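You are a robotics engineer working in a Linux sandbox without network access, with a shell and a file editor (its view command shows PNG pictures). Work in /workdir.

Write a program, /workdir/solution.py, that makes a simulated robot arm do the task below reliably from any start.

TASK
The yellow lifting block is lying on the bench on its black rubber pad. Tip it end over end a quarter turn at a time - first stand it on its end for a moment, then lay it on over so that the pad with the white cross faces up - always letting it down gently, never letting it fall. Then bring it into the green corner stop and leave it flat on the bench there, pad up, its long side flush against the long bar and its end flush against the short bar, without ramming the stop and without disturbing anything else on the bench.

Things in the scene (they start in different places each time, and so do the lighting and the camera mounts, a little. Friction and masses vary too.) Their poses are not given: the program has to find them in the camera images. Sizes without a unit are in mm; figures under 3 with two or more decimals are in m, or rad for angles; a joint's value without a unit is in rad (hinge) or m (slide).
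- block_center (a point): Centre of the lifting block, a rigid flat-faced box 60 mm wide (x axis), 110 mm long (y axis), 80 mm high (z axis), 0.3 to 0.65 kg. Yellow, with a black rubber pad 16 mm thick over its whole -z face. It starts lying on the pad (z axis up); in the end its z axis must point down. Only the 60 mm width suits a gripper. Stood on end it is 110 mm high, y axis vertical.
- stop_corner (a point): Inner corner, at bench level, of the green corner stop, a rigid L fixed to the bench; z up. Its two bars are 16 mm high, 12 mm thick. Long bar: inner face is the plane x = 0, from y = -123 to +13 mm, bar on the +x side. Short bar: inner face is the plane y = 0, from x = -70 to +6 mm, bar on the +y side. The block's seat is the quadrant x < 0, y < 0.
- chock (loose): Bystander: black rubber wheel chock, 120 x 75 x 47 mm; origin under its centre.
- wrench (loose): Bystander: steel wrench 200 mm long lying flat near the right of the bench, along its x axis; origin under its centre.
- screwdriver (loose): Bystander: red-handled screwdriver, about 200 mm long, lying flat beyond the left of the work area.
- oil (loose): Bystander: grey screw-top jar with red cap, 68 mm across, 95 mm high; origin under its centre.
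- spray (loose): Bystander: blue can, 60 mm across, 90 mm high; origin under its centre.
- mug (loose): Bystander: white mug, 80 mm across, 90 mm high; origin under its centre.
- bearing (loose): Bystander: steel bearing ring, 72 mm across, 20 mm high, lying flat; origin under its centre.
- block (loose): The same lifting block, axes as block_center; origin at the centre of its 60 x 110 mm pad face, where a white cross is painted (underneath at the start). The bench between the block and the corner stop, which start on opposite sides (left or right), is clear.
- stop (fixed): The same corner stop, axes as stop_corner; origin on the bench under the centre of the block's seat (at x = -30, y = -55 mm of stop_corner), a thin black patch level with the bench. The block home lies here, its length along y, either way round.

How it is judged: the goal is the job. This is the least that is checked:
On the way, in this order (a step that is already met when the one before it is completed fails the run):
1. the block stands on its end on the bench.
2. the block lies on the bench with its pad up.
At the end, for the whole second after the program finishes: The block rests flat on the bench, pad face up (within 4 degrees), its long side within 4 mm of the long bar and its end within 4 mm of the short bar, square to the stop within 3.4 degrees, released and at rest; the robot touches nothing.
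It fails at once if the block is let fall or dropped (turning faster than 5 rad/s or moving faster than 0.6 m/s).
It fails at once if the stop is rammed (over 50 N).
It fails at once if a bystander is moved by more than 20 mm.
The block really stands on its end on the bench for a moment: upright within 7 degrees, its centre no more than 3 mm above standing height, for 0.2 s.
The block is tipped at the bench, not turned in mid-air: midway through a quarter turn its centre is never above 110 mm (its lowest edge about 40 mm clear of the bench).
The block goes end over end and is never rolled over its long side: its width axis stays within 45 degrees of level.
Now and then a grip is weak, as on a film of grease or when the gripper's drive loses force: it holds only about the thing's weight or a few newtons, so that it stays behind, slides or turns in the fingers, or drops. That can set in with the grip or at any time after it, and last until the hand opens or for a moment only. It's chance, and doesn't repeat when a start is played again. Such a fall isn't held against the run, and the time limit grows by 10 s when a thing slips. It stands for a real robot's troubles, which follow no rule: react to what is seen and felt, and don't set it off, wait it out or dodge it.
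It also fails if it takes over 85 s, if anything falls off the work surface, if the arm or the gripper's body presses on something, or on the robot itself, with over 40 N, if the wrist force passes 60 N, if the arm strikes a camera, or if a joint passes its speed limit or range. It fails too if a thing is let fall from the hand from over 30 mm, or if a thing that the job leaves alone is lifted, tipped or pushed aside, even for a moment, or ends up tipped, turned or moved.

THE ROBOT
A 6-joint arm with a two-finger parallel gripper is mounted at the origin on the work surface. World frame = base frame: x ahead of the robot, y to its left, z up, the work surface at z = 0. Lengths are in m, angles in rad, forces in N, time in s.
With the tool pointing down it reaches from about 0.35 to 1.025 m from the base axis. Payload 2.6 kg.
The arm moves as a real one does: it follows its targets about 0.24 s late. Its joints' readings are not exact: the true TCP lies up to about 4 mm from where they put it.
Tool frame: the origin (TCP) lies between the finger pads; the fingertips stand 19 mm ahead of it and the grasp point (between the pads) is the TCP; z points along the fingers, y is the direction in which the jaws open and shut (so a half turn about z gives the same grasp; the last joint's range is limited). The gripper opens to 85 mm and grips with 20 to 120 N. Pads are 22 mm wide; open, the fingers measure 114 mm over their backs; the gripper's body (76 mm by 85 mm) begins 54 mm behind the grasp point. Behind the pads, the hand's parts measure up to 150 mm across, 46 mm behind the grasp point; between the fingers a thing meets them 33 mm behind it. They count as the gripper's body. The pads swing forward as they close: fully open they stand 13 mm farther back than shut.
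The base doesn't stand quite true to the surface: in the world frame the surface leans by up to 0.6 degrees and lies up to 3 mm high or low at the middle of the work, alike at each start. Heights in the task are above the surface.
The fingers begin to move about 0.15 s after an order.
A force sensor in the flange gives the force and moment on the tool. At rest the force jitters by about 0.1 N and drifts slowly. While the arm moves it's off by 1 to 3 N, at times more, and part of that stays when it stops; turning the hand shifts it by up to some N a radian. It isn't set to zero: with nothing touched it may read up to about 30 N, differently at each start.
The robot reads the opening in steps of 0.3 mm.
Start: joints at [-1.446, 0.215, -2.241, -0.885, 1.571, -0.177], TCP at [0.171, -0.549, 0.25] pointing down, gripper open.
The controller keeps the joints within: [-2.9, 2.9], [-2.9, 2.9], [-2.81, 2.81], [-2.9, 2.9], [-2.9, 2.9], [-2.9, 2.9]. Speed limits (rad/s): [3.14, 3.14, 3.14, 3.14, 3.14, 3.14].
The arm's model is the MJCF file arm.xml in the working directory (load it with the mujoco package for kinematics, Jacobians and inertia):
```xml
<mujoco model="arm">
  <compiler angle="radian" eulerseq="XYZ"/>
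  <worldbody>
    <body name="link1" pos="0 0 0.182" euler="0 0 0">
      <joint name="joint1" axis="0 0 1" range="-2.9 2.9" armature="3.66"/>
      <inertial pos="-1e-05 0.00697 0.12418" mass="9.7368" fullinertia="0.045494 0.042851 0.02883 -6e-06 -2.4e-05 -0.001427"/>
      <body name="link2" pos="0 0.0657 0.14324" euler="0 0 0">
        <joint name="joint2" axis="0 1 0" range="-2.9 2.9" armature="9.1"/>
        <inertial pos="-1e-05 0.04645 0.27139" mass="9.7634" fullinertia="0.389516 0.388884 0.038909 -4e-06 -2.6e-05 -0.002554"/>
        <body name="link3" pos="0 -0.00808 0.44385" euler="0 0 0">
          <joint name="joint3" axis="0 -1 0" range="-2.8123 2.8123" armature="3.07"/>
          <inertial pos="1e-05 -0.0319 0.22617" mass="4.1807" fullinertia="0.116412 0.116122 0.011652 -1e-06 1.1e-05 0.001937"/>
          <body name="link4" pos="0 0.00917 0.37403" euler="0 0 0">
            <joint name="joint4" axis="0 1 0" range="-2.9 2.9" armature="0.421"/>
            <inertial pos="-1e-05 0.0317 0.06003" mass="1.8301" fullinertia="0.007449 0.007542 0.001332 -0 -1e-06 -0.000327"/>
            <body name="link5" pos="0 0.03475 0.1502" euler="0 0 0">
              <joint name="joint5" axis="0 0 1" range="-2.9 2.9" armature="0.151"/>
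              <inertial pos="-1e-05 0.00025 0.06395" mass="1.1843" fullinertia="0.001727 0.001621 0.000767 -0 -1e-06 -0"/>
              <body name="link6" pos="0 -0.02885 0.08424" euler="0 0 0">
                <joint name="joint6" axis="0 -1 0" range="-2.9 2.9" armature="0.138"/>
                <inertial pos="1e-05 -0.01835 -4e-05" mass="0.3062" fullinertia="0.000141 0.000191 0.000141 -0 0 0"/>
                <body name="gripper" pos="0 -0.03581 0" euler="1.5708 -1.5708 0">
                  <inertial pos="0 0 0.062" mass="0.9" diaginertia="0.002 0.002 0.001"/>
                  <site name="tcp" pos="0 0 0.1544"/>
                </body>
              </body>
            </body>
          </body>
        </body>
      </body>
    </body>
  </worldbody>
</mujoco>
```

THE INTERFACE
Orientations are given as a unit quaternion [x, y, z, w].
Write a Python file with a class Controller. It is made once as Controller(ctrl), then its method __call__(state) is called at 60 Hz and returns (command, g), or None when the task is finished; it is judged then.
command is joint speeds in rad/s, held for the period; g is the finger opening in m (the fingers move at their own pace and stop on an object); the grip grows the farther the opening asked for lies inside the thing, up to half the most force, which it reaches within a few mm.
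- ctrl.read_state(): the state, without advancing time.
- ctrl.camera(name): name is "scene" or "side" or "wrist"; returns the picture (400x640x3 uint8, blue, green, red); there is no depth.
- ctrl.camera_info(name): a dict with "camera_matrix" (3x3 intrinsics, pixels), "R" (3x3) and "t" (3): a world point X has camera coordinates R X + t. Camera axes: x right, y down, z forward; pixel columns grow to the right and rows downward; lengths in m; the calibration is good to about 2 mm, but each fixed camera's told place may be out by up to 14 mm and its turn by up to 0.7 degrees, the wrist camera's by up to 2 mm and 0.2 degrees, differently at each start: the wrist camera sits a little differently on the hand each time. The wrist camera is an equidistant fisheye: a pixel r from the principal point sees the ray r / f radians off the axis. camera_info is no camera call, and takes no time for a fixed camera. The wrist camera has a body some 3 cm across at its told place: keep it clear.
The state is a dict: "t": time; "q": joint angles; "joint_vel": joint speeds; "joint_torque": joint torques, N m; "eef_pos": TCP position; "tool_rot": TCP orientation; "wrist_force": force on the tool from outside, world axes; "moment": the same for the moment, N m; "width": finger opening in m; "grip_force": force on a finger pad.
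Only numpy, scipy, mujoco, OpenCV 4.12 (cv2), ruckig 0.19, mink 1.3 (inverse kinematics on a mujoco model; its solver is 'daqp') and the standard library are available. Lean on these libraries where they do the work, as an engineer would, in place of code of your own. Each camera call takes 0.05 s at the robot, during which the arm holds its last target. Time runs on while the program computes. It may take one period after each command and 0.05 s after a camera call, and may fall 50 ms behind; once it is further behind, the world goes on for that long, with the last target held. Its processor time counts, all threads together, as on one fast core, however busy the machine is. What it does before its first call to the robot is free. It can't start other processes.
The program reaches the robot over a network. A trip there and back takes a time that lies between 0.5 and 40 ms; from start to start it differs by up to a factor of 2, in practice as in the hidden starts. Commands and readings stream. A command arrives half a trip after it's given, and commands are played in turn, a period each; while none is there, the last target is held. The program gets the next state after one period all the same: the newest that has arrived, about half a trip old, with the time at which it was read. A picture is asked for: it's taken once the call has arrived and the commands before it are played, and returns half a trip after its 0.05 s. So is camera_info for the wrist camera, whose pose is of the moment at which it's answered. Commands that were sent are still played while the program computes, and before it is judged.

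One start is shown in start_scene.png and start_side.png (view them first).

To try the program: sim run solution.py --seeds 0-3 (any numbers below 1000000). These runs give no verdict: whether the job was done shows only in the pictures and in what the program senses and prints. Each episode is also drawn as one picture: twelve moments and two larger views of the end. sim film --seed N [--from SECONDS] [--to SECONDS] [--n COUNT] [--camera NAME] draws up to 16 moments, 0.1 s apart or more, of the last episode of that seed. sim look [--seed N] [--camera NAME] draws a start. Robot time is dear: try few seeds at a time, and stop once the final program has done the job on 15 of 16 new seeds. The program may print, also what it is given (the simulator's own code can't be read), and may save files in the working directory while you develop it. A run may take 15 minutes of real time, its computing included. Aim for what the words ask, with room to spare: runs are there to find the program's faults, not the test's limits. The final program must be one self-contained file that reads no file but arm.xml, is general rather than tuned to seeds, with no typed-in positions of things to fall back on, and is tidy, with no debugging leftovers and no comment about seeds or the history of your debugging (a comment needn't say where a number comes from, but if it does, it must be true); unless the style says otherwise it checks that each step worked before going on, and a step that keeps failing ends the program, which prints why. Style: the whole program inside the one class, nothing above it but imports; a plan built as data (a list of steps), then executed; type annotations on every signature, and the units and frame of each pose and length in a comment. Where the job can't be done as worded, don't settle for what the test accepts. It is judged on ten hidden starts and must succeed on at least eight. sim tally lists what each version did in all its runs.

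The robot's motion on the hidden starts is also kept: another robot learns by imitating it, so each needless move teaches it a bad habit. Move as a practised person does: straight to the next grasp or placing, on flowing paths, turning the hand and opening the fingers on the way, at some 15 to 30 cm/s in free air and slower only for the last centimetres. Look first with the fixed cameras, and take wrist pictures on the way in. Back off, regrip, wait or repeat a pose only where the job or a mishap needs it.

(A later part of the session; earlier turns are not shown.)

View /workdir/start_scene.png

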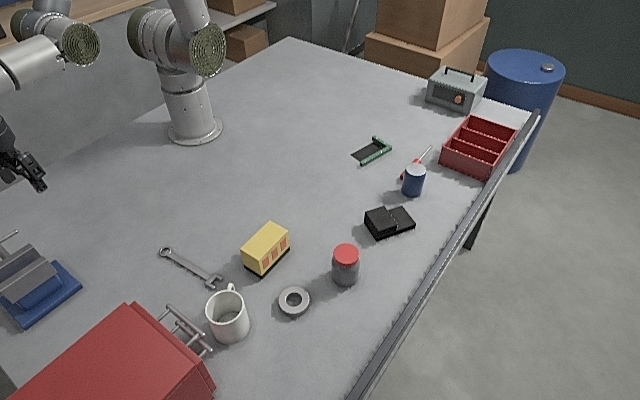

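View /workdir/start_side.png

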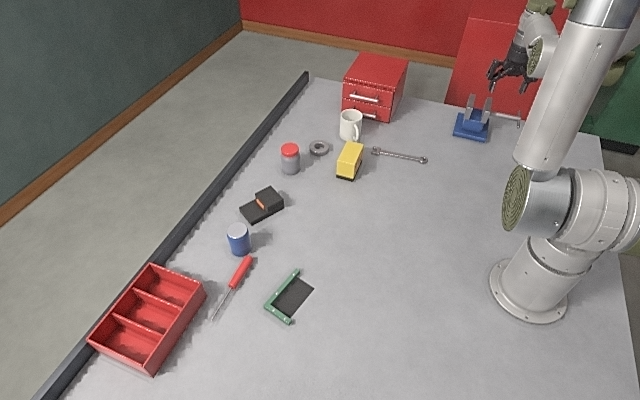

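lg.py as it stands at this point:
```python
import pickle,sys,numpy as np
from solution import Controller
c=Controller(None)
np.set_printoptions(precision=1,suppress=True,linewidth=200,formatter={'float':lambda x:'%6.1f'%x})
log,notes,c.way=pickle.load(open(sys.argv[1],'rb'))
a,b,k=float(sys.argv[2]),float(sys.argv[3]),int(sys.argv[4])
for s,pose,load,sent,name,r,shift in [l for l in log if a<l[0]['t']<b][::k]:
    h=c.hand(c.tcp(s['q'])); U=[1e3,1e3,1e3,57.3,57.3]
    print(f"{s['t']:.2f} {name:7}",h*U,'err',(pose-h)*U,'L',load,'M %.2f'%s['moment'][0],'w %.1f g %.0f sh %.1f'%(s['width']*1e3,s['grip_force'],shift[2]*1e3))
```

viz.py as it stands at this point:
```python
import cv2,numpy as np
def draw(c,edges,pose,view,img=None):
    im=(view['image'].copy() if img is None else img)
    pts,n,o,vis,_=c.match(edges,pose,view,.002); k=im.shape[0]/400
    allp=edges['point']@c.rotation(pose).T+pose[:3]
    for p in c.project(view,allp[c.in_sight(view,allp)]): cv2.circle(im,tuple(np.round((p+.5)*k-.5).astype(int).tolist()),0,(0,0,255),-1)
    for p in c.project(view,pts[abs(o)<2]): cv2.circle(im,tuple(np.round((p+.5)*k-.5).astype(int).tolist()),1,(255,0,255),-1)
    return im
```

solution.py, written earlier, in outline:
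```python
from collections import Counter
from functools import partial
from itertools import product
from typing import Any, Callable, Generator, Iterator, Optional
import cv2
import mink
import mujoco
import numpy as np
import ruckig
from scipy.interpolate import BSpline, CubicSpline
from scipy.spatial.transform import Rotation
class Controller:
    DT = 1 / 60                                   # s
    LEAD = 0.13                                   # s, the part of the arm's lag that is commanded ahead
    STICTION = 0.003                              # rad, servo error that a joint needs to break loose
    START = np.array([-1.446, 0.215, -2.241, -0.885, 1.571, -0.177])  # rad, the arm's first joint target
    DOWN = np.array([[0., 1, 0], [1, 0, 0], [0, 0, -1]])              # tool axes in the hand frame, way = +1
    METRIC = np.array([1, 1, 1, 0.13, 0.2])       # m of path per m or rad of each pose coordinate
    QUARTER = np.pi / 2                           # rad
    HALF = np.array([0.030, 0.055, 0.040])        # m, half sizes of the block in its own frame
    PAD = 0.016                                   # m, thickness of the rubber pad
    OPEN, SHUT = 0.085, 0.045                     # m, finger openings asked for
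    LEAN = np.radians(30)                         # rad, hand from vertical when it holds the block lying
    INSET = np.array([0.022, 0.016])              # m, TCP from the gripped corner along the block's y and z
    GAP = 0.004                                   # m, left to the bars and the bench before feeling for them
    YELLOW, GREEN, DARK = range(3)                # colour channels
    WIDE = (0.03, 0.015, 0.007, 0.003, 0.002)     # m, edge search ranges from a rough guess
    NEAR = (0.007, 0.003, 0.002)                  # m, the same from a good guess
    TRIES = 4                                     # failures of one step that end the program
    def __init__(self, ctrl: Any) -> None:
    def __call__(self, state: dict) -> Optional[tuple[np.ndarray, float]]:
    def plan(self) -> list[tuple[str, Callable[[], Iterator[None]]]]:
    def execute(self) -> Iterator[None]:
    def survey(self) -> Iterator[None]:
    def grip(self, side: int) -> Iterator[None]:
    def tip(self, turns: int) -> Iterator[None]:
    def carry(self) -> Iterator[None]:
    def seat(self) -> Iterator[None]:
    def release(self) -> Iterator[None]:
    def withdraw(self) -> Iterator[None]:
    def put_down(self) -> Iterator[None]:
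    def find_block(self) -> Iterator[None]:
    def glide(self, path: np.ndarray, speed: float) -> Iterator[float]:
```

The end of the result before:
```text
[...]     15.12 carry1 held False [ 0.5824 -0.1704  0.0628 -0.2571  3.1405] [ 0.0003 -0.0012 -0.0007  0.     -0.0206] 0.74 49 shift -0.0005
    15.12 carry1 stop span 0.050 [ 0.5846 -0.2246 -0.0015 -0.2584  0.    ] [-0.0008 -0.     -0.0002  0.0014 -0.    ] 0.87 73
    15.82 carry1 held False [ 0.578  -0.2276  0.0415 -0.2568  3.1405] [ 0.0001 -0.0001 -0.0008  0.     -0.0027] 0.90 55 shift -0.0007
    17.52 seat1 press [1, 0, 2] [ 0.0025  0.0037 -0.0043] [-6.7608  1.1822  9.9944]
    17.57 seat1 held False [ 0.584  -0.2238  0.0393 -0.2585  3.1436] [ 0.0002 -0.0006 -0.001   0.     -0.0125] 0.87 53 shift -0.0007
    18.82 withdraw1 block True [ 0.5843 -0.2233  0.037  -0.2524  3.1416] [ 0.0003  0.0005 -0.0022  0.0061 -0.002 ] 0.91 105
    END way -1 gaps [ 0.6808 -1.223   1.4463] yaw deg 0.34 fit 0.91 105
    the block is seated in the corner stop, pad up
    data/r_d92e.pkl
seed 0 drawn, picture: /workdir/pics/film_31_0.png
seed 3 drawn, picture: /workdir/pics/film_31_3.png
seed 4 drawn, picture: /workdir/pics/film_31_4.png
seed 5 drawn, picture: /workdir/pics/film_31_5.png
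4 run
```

```bash
cd /workdir; python lg.py data/r_beb6.pkl 14.4 17.1 4; echo; python lg.py data/r_f701.pkl 9.2 13 6;echo; python lg.py data/r_f701.pkl 16.5 19.1 4; cat > endv.py <<'E'
import pickle,sys,numpy as np,cv2
from solution import Controller
from viz import draw
c=Controller(None); ims=[]
for f in sys.argv[1:]:
    log,notes,way=pickle.load(open(f'data/r_{f}.pkl','rb')); col=[]
    for tag,t,v,g,p,stop in notes[-2:]:
        u,w=c.project(v,p[:3]+[0,way*.03,-.02]).astype(int); w=max(w,100)
        col.append(cv2.resize(v['image'][w-100:w+100,u-100:u+100],None,fx=2.2,fy=2.2,interpolation=cv2.INTER_CUBIC))
    ims.append(np.vstack(col))
cv2.imwrite('pics/m.png',np.hstack(ims))
E
python endv.py beb6 f701 ba19 d92e
```

View /workdir/pics/m.png

```text
14.42 carry1  [ 572.4  305.3   71.8    8.6  -29.9] err [   1.8    7.1    0.6   -0.0   -0.0] L [   0.4   -0.4   -5.0] M 0.98 w 59.2 g 67 sh 3.6
14.48 carry1  [ 573.1  310.2   70.9    8.7  -29.9] err [   1.3    3.3    1.3   -0.1   -0.0] L [   0.2    0.0   -5.0] M 0.98 w 59.2 g 67 sh 3.6
14.55 seat1   [ 573.7  312.8   70.3    8.6  -29.9] err [   0.8    0.9    1.8   -0.0   -0.0] L [   0.1    0.0   -5.0] M 0.98 w 59.2 g 67 sh 3.6
14.67 seat1   [ 574.0  313.7   70.1    8.6  -30.0] err [   0.4    0.0    2.0    0.0    0.0] L [   0.0   -0.9   -5.2] M 0.92 w 59.2 g 67 sh 3.6
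14.73 seat1   [ 574.1  313.6   70.1    8.6  -30.0] err [   0.3    0.4    2.0    0.0    0.0] L [   0.2   -1.0   -5.1] M 0.88 w 59.2 g 67 sh 3.6
14.80 seat1   [ 574.0  313.7   70.0    8.6  -30.0] err [   0.3    0.9    2.1    0.0    0.0] L [  -0.0   -0.8   -5.3] M 0.92 w 59.2 g 67 sh 3.6
14.87 seat1   [ 574.0  313.6   70.0    8.6  -30.0] err [   0.2    1.6    2.1    0.0    0.0] L [  -0.1   -0.7   -5.2] M 0.90 w 59.2 g 67 sh 3.6
14.93 seat1   [ 574.1  313.7   70.0    8.5  -30.0] err [   0.1    2.2    2.1    0.1    0.0] L [   0.1   -1.2   -5.3] M 0.88 w 59.2 g 67 sh 3.6
15.00 seat1   [ 574.0  314.3   70.1    8.6  -30.0] err [   0.0    2.1    2.0    0.1    0.0] L [  -0.1   -0.9   -5.4] M 0.90 w 59.2 g 67 sh 3.6
15.07 seat1   [ 574.0  315.2   70.3    8.6  -30.0] err [  -0.0    1.9    1.8    0.0    0.0] L [   0.0   -0.9   -4.9] M 0.88 w 59.2 g 67 sh 3.6
15.13 seat1   [ 573.8  316.0   70.4    8.6  -29.9] err [   0.0    1.8    1.8    0.0    0.0] L [  -0.1   -0.7   -4.9] M 0.90 w 59.2 g 67 sh 3.6
15.20 seat1   [ 573.7  316.7   70.4    8.6  -30.0] err [   0.1    1.8    1.7    0.0    0.0] L [  -0.3   -1.0   -4.9] M 0.89 w 59.2 g 67 sh 3.6
15.27 seat1   [ 573.6  317.4   70.5    8.6  -30.0] err [   0.0    1.7    1.6    0.0    0.0] L [   0.1   -1.0   -4.9] M 0.90 w 59.2 g 67 sh 3.6
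15.33 seat1   [ 573.5  318.1   70.6    8.6  -30.0] err [   0.0    1.7    1.6    0.0    0.0] L [   0.2   -0.9   -5.0] M 0.89 w 59.2 g 67 sh 3.6
15.40 seat1   [ 573.5  318.3   70.7    8.6  -30.0] err [  -0.1    2.1    1.4    0.0    0.1] L [   0.0   -2.5   -5.0] M 0.42 w 59.2 g 67 sh 3.6
15.47 seat1   [ 573.5  318.5   70.7    8.6  -30.1] err [   0.2    1.6    1.4    0.0    0.1] L [  -0.5   -4.2   -4.3] M 0.04 w 59.2 g 67 sh 3.6
15.53 seat1   [ 573.5  318.5   70.7    8.6  -30.1] err [   0.8    1.2    1.4    0.0    0.2] L [  -0.8   -5.7   -4.0] M -0.23 w 59.2 g 67 sh 3.6
15.60 seat1   [ 573.5  318.5   70.6    8.6  -30.1] err [   1.4    1.1    1.5    0.0    0.2] L [  -1.2   -5.4   -3.8] M -0.05 w 59.2 g 67 sh 3.6
15.67 seat1   [ 574.0  318.4   70.7    8.6  -30.0] err [   1.6    1.2    1.4    0.0    0.1] L [  -1.1   -3.9   -5.6] M 0.45 w 59.2 g 67 sh 3.6
15.73 seat1   [ 575.3  318.5   71.4    8.6  -30.0] err [   0.9    1.1    0.7   -0.0    0.0] L [  -0.0   -2.3   -5.7] M 0.60 w 59.2 g 67 sh 3.6
15.80 seat1   [ 576.6  318.6   72.2    8.7  -29.9] err [   0.4    1.1   -0.1   -0.0   -0.0] L [  -0.4   -2.1   -5.6] M 0.55 w 59.2 g 67 sh 3.6
15.87 seat1   [ 577.6  318.7   72.6    8.6  -29.9] err [   0.0    1.1   -0.5   -0.0   -0.1] L [  -0.6   -1.2   -5.7] M 0.76 w 59.2 g 67 sh 3.6
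15.93 seat1   [ 578.3  318.8   73.0    8.6  -29.8] err [  -0.5    1.2   -0.9    0.0   -0.1] L [  -2.7   -0.6   -4.4] M 0.70 w 59.2 g 67 sh 3.6
16.00 seat1   [ 578.4  318.9   72.9    8.6  -29.8] err [  -1.1    1.0   -1.2    0.0   -0.1] L [  -5.5   -0.3   -2.7] M 0.38 w 59.2 g 67 sh 3.6
16.07 seat1   [ 578.4  318.7   72.5    8.6  -29.8] err [  -1.5    1.3   -1.4    0.0   -0.1] L [  -4.4   -0.3   -3.3] M 0.64 w 59.2 g 67 sh 3.6
16.13 seat1   [ 578.4  318.7   72.3    8.6  -29.9] err [  -1.7    1.4   -1.8    0.0   -0.1] L [  -3.9   -0.2   -3.1] M 0.59 w 59.2 g 67 sh 3.6
16.20 seat1   [ 578.4  318.4   71.5    8.6  -29.9] err [  -1.7    1.8   -1.7    0.0   -0.1] L [  -1.3   -0.3   -4.5] M 0.88 w 59.2 g 67 sh 3.6
16.27 seat1   [ 578.1  318.1   70.7    8.5  -29.9] err [  -1.5    2.2   -1.5    0.1   -0.1] L [   0.2   -0.7   -4.6] M 0.87 w 59.2 g 67 sh 3.6
16.33 seat1   [ 577.4  318.5   69.6    8.5  -29.9] err [  -0.7    1.9   -1.1    0.1   -0.1] L [  -0.2   -0.7   -4.7] M 0.90 w 59.2 g 67 sh 3.6
16.40 seat1   [ 577.1  318.9   69.0    8.5  -30.0] err [  -0.4    1.7   -1.2    0.1    0.0] L [  -0.5   -2.9   -3.5] M 0.19 w 59.2 g 67 sh 3.6
16.47 seat1   [ 577.2  318.9   68.4    8.5  -30.0] err [  -0.4    1.6   -1.3    0.1    0.1] L [   0.3   -3.8   -3.1] M 0.04 w 59.2 g 67 sh 3.6
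16.53 seat1   [ 577.2  318.9   68.1    8.6  -30.1] err [  -0.3    1.6   -1.2    0.0    0.2] L [  -1.7   -5.2    2.1] M -0.83 w 59.2 g 68 sh 3.6
16.60 seat1   [ 577.3  319.0   68.0    8.6  -30.2] err [  -0.3    1.5   -0.7   -0.0    0.2] L [  -5.9   -7.4    9.6] M -1.87 w 59.2 g 69 sh 3.6
16.72 release2 [ 577.2  319.0   68.0    8.6  -30.2] err [  -0.3    1.5   -0.6   -0.0    0.2] L [  -6.6   -7.1    9.8] M -1.66 w 59.2 g 68 sh 3.6
16.78 release2 [ 577.3  319.0   68.1    8.6  -30.2] err [  -0.4    1.5   -0.6   -0.0    0.2] L [  -6.7   -7.3    9.9] M -1.68 w 59.2 g 68 sh 3.6
16.85 release2 [ 577.2  319.2   67.8    8.6  -30.1] err [  -0.2    1.3   -0.4    0.0    0.1] L [  -3.4   -5.0    5.2] M 0.06 w 60.5 g 0 sh 3.6
16.92 withdraw1 [ 577.1  319.9   67.6    8.6  -30.1] err [  -0.1    0.6   -0.2   -0.0    0.1] L [   0.2   -0.8    0.3] M 0.24 w 69.6 g 0 sh 0.0
16.98 withdraw1 [ 577.7  320.5   68.3    8.6  -30.0] err [  -0.8    0.1   -0.7   -0.0    0.1] L [   0.5   -0.6    0.7] M 0.23 w 78.6 g 0 sh 0.0
17.05 withdraw1 [ 577.6  320.3   68.1    8.6  -30.1] err [  -0.7    0.6    0.8   -0.0    0.1] L [   0.3   -0.7    0.5] M 0.23 w 84.7 g 0 sh 0.0

9.27 tip2    [ 607.5 -177.7   85.8   12.5   60.1] err [   0.8    1.3   -0.5    0.2   -0.1] L [   1.4    0.4    2.7] M -0.20 w 59.2 g 65 sh 0.1
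9.37 tip2    [ 607.5 -177.8   85.7   12.5   60.1] err [   0.7    1.6    0.2    0.2   -0.3] L [  -1.6   -0.7    7.5] M 0.36 w 59.2 g 65 sh 0.6
9.47 tip2    [ 607.9 -177.8   85.4   12.5   60.0] err [  -0.0    3.3    2.5    0.2   -1.3] L [  -1.3   -0.1    5.7] M 0.15 w 59.2 g 65 sh 1.0
9.57 tip2    [ 608.0 -176.5   85.4   12.7   59.0] err [  -0.9    5.6    6.0    0.1   -2.5] L [   1.2   -4.7    2.9] M -0.75 w 59.2 g 66 sh 1.4
9.67 tip2    [ 607.4 -172.6   88.1   12.8   57.2] err [  -1.4    7.3    7.7    0.1   -4.3] L [   2.2   -2.5    0.0] M -0.95 w 59.2 g 67 sh 1.5
9.77 tip2    [ 605.6 -167.3   91.5   12.9   54.3] err [  -1.3    9.6    8.5    0.0   -5.8] L [   1.4   -0.9   -2.8] M -1.12 w 59.2 g 66 sh 1.5
9.87 tip2    [ 603.6 -160.1   96.0   13.1   50.1] err [  -1.2   11.1    7.7    0.0   -6.7] L [   0.5   -0.8   -3.7] M -1.12 w 59.2 g 66 sh 1.3
9.97 tip2    [ 601.4 -151.5  100.4   13.2   45.2] err [  -1.2   11.5    6.0    0.0   -6.8] L [   0.3   -1.0   -3.9] M -1.03 w 59.2 g 66 sh 1.1
10.07 tip2    [ 599.4 -142.4  103.9   13.3   40.2] err [  -1.2   11.7    4.4    0.0   -6.8] L [  -0.4   -0.4   -4.4] M -0.95 w 59.2 g 66 sh 0.9
10.17 tip2    [ 597.2 -133.3  106.3   13.4   35.2] err [  -1.2   11.9    3.0    0.0   -6.8] L [   0.0   -0.3   -4.1] M -0.85 w 59.2 g 65 sh 0.7
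10.27 tip2    [ 595.1 -124.2  107.8   13.5   30.2] err [  -1.4   12.2    1.6    0.1   -6.8] L [   0.1    0.1   -4.5] M -0.74 w 59.2 g 65 sh 0.4
10.37 tip2    [ 593.0 -115.0  108.4   13.6   25.2] err [  -1.6   12.3    0.4    0.1   -6.8] L [   0.1   -0.4   -5.0] M -0.61 w 59.2 g 65 sh 0.2
10.47 tip2    [ 590.9 -105.7  107.9   13.7   20.2] err [  -1.7   12.4   -0.7    0.1   -6.8] L [   0.5   -0.5   -4.6] M -0.49 w 59.2 g 64 sh -0.1
10.57 tip2    [ 589.3  -96.6  108.1   13.8   15.1] err [  -2.5   12.5   -3.2    0.1   -6.7] L [   0.4   -0.5   -4.4] M -0.28 w 59.2 g 66 sh -0.4
10.67 tip2    [ 587.3  -87.6  106.4   13.8   10.1] err [  -2.8   12.4   -4.8    0.1   -6.7] L [  -0.0   -1.0   -4.5] M -0.14 w 59.2 g 66 sh -0.6
10.77 tip2    [ 585.4  -78.6  103.9   14.0    5.1] err [  -3.1   12.0   -6.2    0.1   -6.7] L [   0.2   -1.2   -4.8] M 0.05 w 59.2 g 66 sh -0.9
10.87 tip2    [ 583.6  -69.9  100.4   14.1    0.1] err [  -3.5   11.7   -7.5    0.1   -6.8] L [   0.0   -0.4   -4.4] M 0.22 w 59.2 g 66 sh -1.1
10.97 tip2    [ 581.8  -61.5   96.0   14.2   -4.9] err [  -3.8   11.1   -8.6    0.1   -6.8] L [   0.7   -0.4   -4.0] M 0.37 w 59.2 g 66 sh -1.4
11.07 tip2    [ 579.9  -53.4   90.8   14.3   -9.9] err [  -4.0   10.4   -9.5    0.1   -6.8] L [   0.2    0.1   -3.7] M 0.54 w 59.2 g 66 sh -1.6
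11.17 tip2    [ 578.2  -45.7   84.8   14.4  -14.8] err [  -4.1    9.2   -9.9    0.1   -6.6] L [   0.2   -0.5   -3.8] M 0.71 w 59.2 g 66 sh -1.8
11.27 tip2    [ 576.5  -38.5   78.0   14.6  -19.6] err [  -3.8    7.0   -8.8    0.1   -5.7] L [   0.1   -0.2   -4.2] M 0.88 w 59.2 g 66 sh -2.0
11.37 tip2    [ 574.3  -32.4   70.8   14.7  -23.7] err [  -2.5    4.0   -5.9   -0.0   -4.3] L [  -0.8    0.1   -4.5] M 1.02 w 59.2 g 66 sh -2.2
11.47 tip2    [ 573.1  -28.4   65.6   14.8  -26.9] err [  -1.8    1.7   -3.1   -0.1   -2.6] L [  -0.5    0.3   -3.2] M 0.89 w 59.2 g 66 sh -2.4
11.57 tip2    [ 573.2  -27.0   65.4   15.0  -29.2] err [   0.0    0.0    0.0    0.0    0.0] L [ -11.0    2.4   17.2] M -0.22 w 59.2 g 69 sh -1.6
11.67 tip2    [ 573.6  -27.5   65.3   14.9  -30.0] err [  -0.4    0.5    0.1    0.1    0.8] L [  -9.7   -1.2   17.7] M -0.80 w 59.2 g 69 sh -1.6
11.77 tip2    [ 574.0  -27.6   65.2   14.9  -29.5] err [  -0.8    0.7    0.1    0.1    0.3] L [  -3.4   -1.8    2.4] M 0.44 w 59.2 g 67 sh -1.6
11.87 tip2    [ 574.4  -27.5   65.1   15.0  -29.2] err [  -1.2    0.5    0.2   -0.0   -0.0] L [  -0.0   -2.0   -1.8] M 0.70 w 59.2 g 67 sh -0.0
12.02 tip2    [ 574.5  -27.5   65.2   15.0  -29.0] err [  -1.3    0.5    0.7   -0.1   -0.2] L [   0.3   -0.7   -3.6] M 0.99 w 59.2 g 67 sh -0.2
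12.12 tip2    [ 574.6  -27.5   65.5   15.0  -29.0] err [  -1.3    1.0    1.1   -0.2   -0.5] L [   0.4   -0.4   -4.8] M 1.14 w 59.2 g 67 sh -0.4
12.22 tip2    [ 575.2  -27.7   67.1   15.0  -29.2] err [  -1.9    1.5   -1.3   -0.3   -0.7] L [   1.0   -0.3   -3.9] M 1.01 w 59.2 g 67 sh -0.6
12.37 tip2    [ 574.3  -26.8   66.9   14.7  -29.8] err [  -0.9    0.7   -1.5    0.0   -0.1] L [   0.7   -0.2   -3.9] M 1.12 w 59.2 g 67 sh -0.7
12.47 tip2    [ 573.9  -26.6   66.1   14.7  -29.9] err [  -0.5    0.5   -1.6    0.1    0.0] L [   0.1   -0.3   -4.5] M 1.17 w 59.2 g 67 sh -0.7
12.57 tip2    [ 574.1  -26.5   65.4   14.7  -30.0] err [  -0.8    0.4   -1.9    0.0    0.1] L [  -0.6    0.1   -2.5] M 1.05 w 59.2 g 67 sh -0.7
12.67 tip2    [ 574.3  -26.5   65.3   14.7  -30.2] err [  -0.9    0.4   -1.5    0.0    0.3] L [  -5.6    1.4    6.4] M 0.69 w 59.2 g 68 sh -0.7
12.77 put_down1 [ 574.3  -26.5   65.4   14.7  -30.2] err [  -0.1   -0.1   -0.0   -0.0   -0.0] L [  -6.6    1.2    8.0] M 0.61 w 59.2 g 68 sh 0.0
12.87 put_down1 [ 574.4  -26.3   65.4   14.8  -30.3] err [  -0.2   -0.2   -0.1   -0.0    0.1] L [  -5.6    1.3    5.8] M 0.82 w 59.2 g 68 sh 0.0
12.97 put_down1 [ 574.8  -26.4   65.5   14.7  -30.4] err [  -0.6   -0.2   -0.2   -0.0    0.1] L [  -4.0    1.1    2.9] M 1.00 w 59.2 g 68 sh 0.0

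16.51 carry2  [ 564.2  266.0   67.0  -10.2  -29.9] err [   3.0    3.5    1.2   -0.0    0.0] L [   0.0    0.0   -4.7] M 1.22 w 59.2 g 68 sh 1.7
16.57 carry2  [ 565.8  268.8   66.4  -10.2  -29.9] err [   1.6    1.1    1.7   -0.0    0.0] L [   0.3   -0.3   -5.0] M 1.21 w 59.2 g 68 sh 1.7
16.70 seat1   [ 566.7  270.0   66.1  -10.3  -30.0] err [   0.7   -0.1    2.0    0.0    0.1] L [   0.1   -0.5   -4.7] M 1.15 w 59.2 g 68 sh 1.7
16.77 seat1   [ 566.8  269.9   66.2  -10.3  -30.0] err [   0.6    0.1    1.9    0.0    0.1] L [   0.1   -0.7   -4.7] M 1.12 w 59.2 g 68 sh 1.7
16.83 seat1   [ 566.7  270.0   66.1  -10.3  -30.0] err [   0.8    0.6    2.0    0.0    0.1] L [  -0.2   -0.8   -4.7] M 1.14 w 59.2 g 68 sh 1.7
16.90 seat1   [ 566.7  269.9   66.1  -10.3  -30.0] err [   0.9    1.2    2.0    0.0    0.1] L [  -0.4   -0.8   -4.8] M 1.13 w 59.2 g 68 sh 1.7
16.97 seat1   [ 566.9  270.0   66.3  -10.3  -30.0] err [   0.8    1.8    1.9    0.0    0.1] L [  -0.4   -0.8   -4.7] M 1.12 w 59.2 g 68 sh 1.7
17.03 seat1   [ 567.3  270.6   66.5  -10.3  -30.0] err [   0.6    1.9    1.6    0.0    0.1] L [  -0.1   -0.8   -4.7] M 1.13 w 59.2 g 68 sh 1.7
17.10 seat1   [ 567.5  271.3   66.9  -10.3  -30.0] err [   0.5    1.8    1.3    0.0    0.1] L [  -0.5   -1.2   -5.1] M 0.80 w 59.2 g 68 sh 1.7
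17.17 seat1   [ 567.5  271.4   66.9  -10.3  -30.0] err [   0.6    1.6    1.3    0.0    0.1] L [  -1.5   -3.3   -4.0] M 0.43 w 59.2 g 68 sh 1.7
17.23 seat1   [ 567.6  271.5   66.9  -10.3  -30.1] err [   0.9    0.9    1.2   -0.0    0.2] L [  -2.0   -5.2   -4.0] M -0.02 w 59.2 g 68 sh 1.7
17.30 seat1   [ 567.6  271.5   66.9  -10.3  -30.1] err [   1.5    0.7    1.2    0.0    0.2] L [  -2.3   -5.0   -3.7] M 0.15 w 59.2 g 68 sh 1.7
17.37 seat1   [ 567.6  271.3   66.8  -10.3  -30.0] err [   2.0    0.5    1.3    0.0    0.1] L [  -2.8   -3.4   -4.0] M 0.61 w 59.2 g 68 sh 1.7
17.43 seat1   [ 568.4  271.1   67.0  -10.2  -30.0] err [   1.9    0.5    1.1   -0.0    0.1] L [  -1.4   -1.8   -5.4] M 0.95 w 59.2 g 68 sh 1.7
17.50 seat1   [ 569.8  270.8   67.7  -10.2  -29.9] err [   1.2    0.7    0.5   -0.1    0.0] L [  -1.4   -2.3   -4.9] M 0.69 w 59.2 g 68 sh 1.7
17.57 seat1   [ 570.7  270.5   67.7  -10.2  -29.9] err [   0.8    0.9    0.5   -0.0   -0.0] L [  -1.4   -1.4   -4.9] M 0.89 w 59.2 g 68 sh 1.7
17.63 seat1   [ 571.7  270.3   67.8  -10.3  -29.9] err [   0.5    1.0    0.4   -0.0   -0.0] L [  -1.0   -1.2   -5.0] M 1.05 w 59.2 g 68 sh 1.7
17.70 seat1   [ 572.7  270.0   68.0  -10.2  -29.8] err [  -0.2    1.3    0.1   -0.0   -0.0] L [  -3.0   -0.0   -3.0] M 1.07 w 59.2 g 68 sh 1.7
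17.77 seat1   [ 572.8  270.1   67.7  -10.2  -29.9] err [  -0.9    1.4   -0.1   -0.1   -0.0] L [  -6.0    0.0   -1.6] M 0.92 w 59.2 g 68 sh 1.7
17.83 seat1   [ 572.8  270.1   67.6  -10.2  -29.9] err [  -1.2    1.6   -0.5   -0.1   -0.0] L [  -5.7    0.6   -2.2] M 1.14 w 59.2 g 68 sh 1.7
17.90 seat1   [ 572.8  270.1   67.5  -10.2  -29.9] err [  -1.4    1.7   -1.0   -0.1   -0.0] L [  -6.1    0.7   -1.4] M 0.99 w 59.2 g 68 sh 1.7
17.97 seat1   [ 572.8  270.1   67.0  -10.2  -29.9] err [  -1.6    1.8   -1.2   -0.1   -0.0] L [  -6.1    0.2   -1.2] M 0.88 w 59.2 g 68 sh 1.7
18.03 seat1   [ 572.7  270.3   66.7  -10.2  -29.9] err [  -1.8    1.7   -1.6   -0.1    0.0] L [  -6.5   -1.8   -0.1] M 0.25 w 59.2 g 68 sh 1.7
18.10 seat1   [ 572.7  270.3   66.2  -10.2  -29.9] err [  -2.0    1.7   -1.7   -0.1    0.0] L [  -6.8   -3.0    0.6] M 0.18 w 59.2 g 68 sh 1.7
18.17 seat1   [ 572.6  270.3   65.6  -10.2  -29.9] err [  -2.2    1.7   -1.8   -0.0    0.0] L [  -5.5   -2.7   -0.0] M 0.34 w 59.2 g 68 sh 1.7
18.23 seat1   [ 572.7  270.3   65.1  -10.2  -29.9] err [  -2.4    1.7   -1.9   -0.0    0.0] L [  -5.2   -2.7   -0.2] M 0.36 w 59.2 g 68 sh 1.7
18.30 seat1   [ 572.6  270.3   64.5  -10.2  -29.9] err [  -2.5    1.7   -2.0   -0.0    0.0] L [  -5.2   -2.8   -0.8] M 0.40 w 59.2 g 68 sh 1.7
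18.37 seat1   [ 572.6  270.3   63.9  -10.2  -29.9] err [  -2.7    1.7   -2.1   -0.0    0.0] L [  -4.6   -2.8   -0.8] M 0.43 w 59.2 g 68 sh 1.7
18.43 seat1   [ 572.6  270.3   63.4  -10.2  -29.9] err [  -2.8    1.6   -2.2   -0.0    0.0] L [  -4.5   -2.5   -0.7] M 0.46 w 59.2 g 68 sh 1.7
18.50 seat1   [ 572.6  270.3   63.1  -10.2  -29.9] err [  -2.9    1.6   -2.6   -0.0    0.0] L [  -6.0   -2.4    3.1] M 0.02 w 59.2 g 68 sh 1.7
18.57 seat1   [ 572.6  270.3   63.1  -10.2  -29.9] err [  -3.1    1.6   -1.9   -0.1   -0.0] L [ -10.5   -3.5   11.8] M -0.98 w 59.2 g 69 sh 1.7
18.68 release2 [ 572.6  270.3   63.1  -10.2  -29.9] err [  -3.1    1.5   -1.8   -0.1   -0.0] L [ -10.9   -3.5   13.5] M -0.95 w 59.2 g 69 sh 1.7
18.75 release2 [ 572.7  270.3   63.1  -10.2  -29.9] err [  -3.1    1.5   -1.8   -0.1   -0.0] L [ -11.1   -3.3   13.7] M -0.95 w 59.2 g 69 sh 1.7
18.82 release2 [ 572.6  270.3   63.1  -10.2  -29.9] err [  -3.1    1.5   -1.8   -0.1   -0.0] L [ -11.0   -3.2   13.9] M -0.97 w 59.2 g 69 sh 1.7
18.88 release2 [ 573.3  270.1   62.6  -10.3  -29.9] err [  -3.7    1.8   -1.3    0.0   -0.0] L [  -0.4   -0.8    0.9] M 0.55 w 67.6 g 0 sh 1.7
18.95 withdraw1 [ 573.5  270.4   63.3  -10.3  -29.8] err [  -3.9    1.5   -1.9    0.1   -0.1] L [  -0.0   -1.1    0.5] M 0.55 w 76.6 g 0 sh 0.0
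19.02 withdraw1 [ 572.5  270.6   62.7  -10.3  -29.9] err [  -2.9    1.6   -0.5    0.0   -0.0] L [   0.1   -0.6    0.3] M 0.55 w 84.4 g 0 sh 0.0
19.08 withdraw1 [ 571.4  270.6   62.1  -10.3  -29.9] err [  -1.7    2.2    2.4    0.0    0.1] L [   0.1   -0.6   -0.3] M 0.56 w 85.0 g 0 sh 0.0
```

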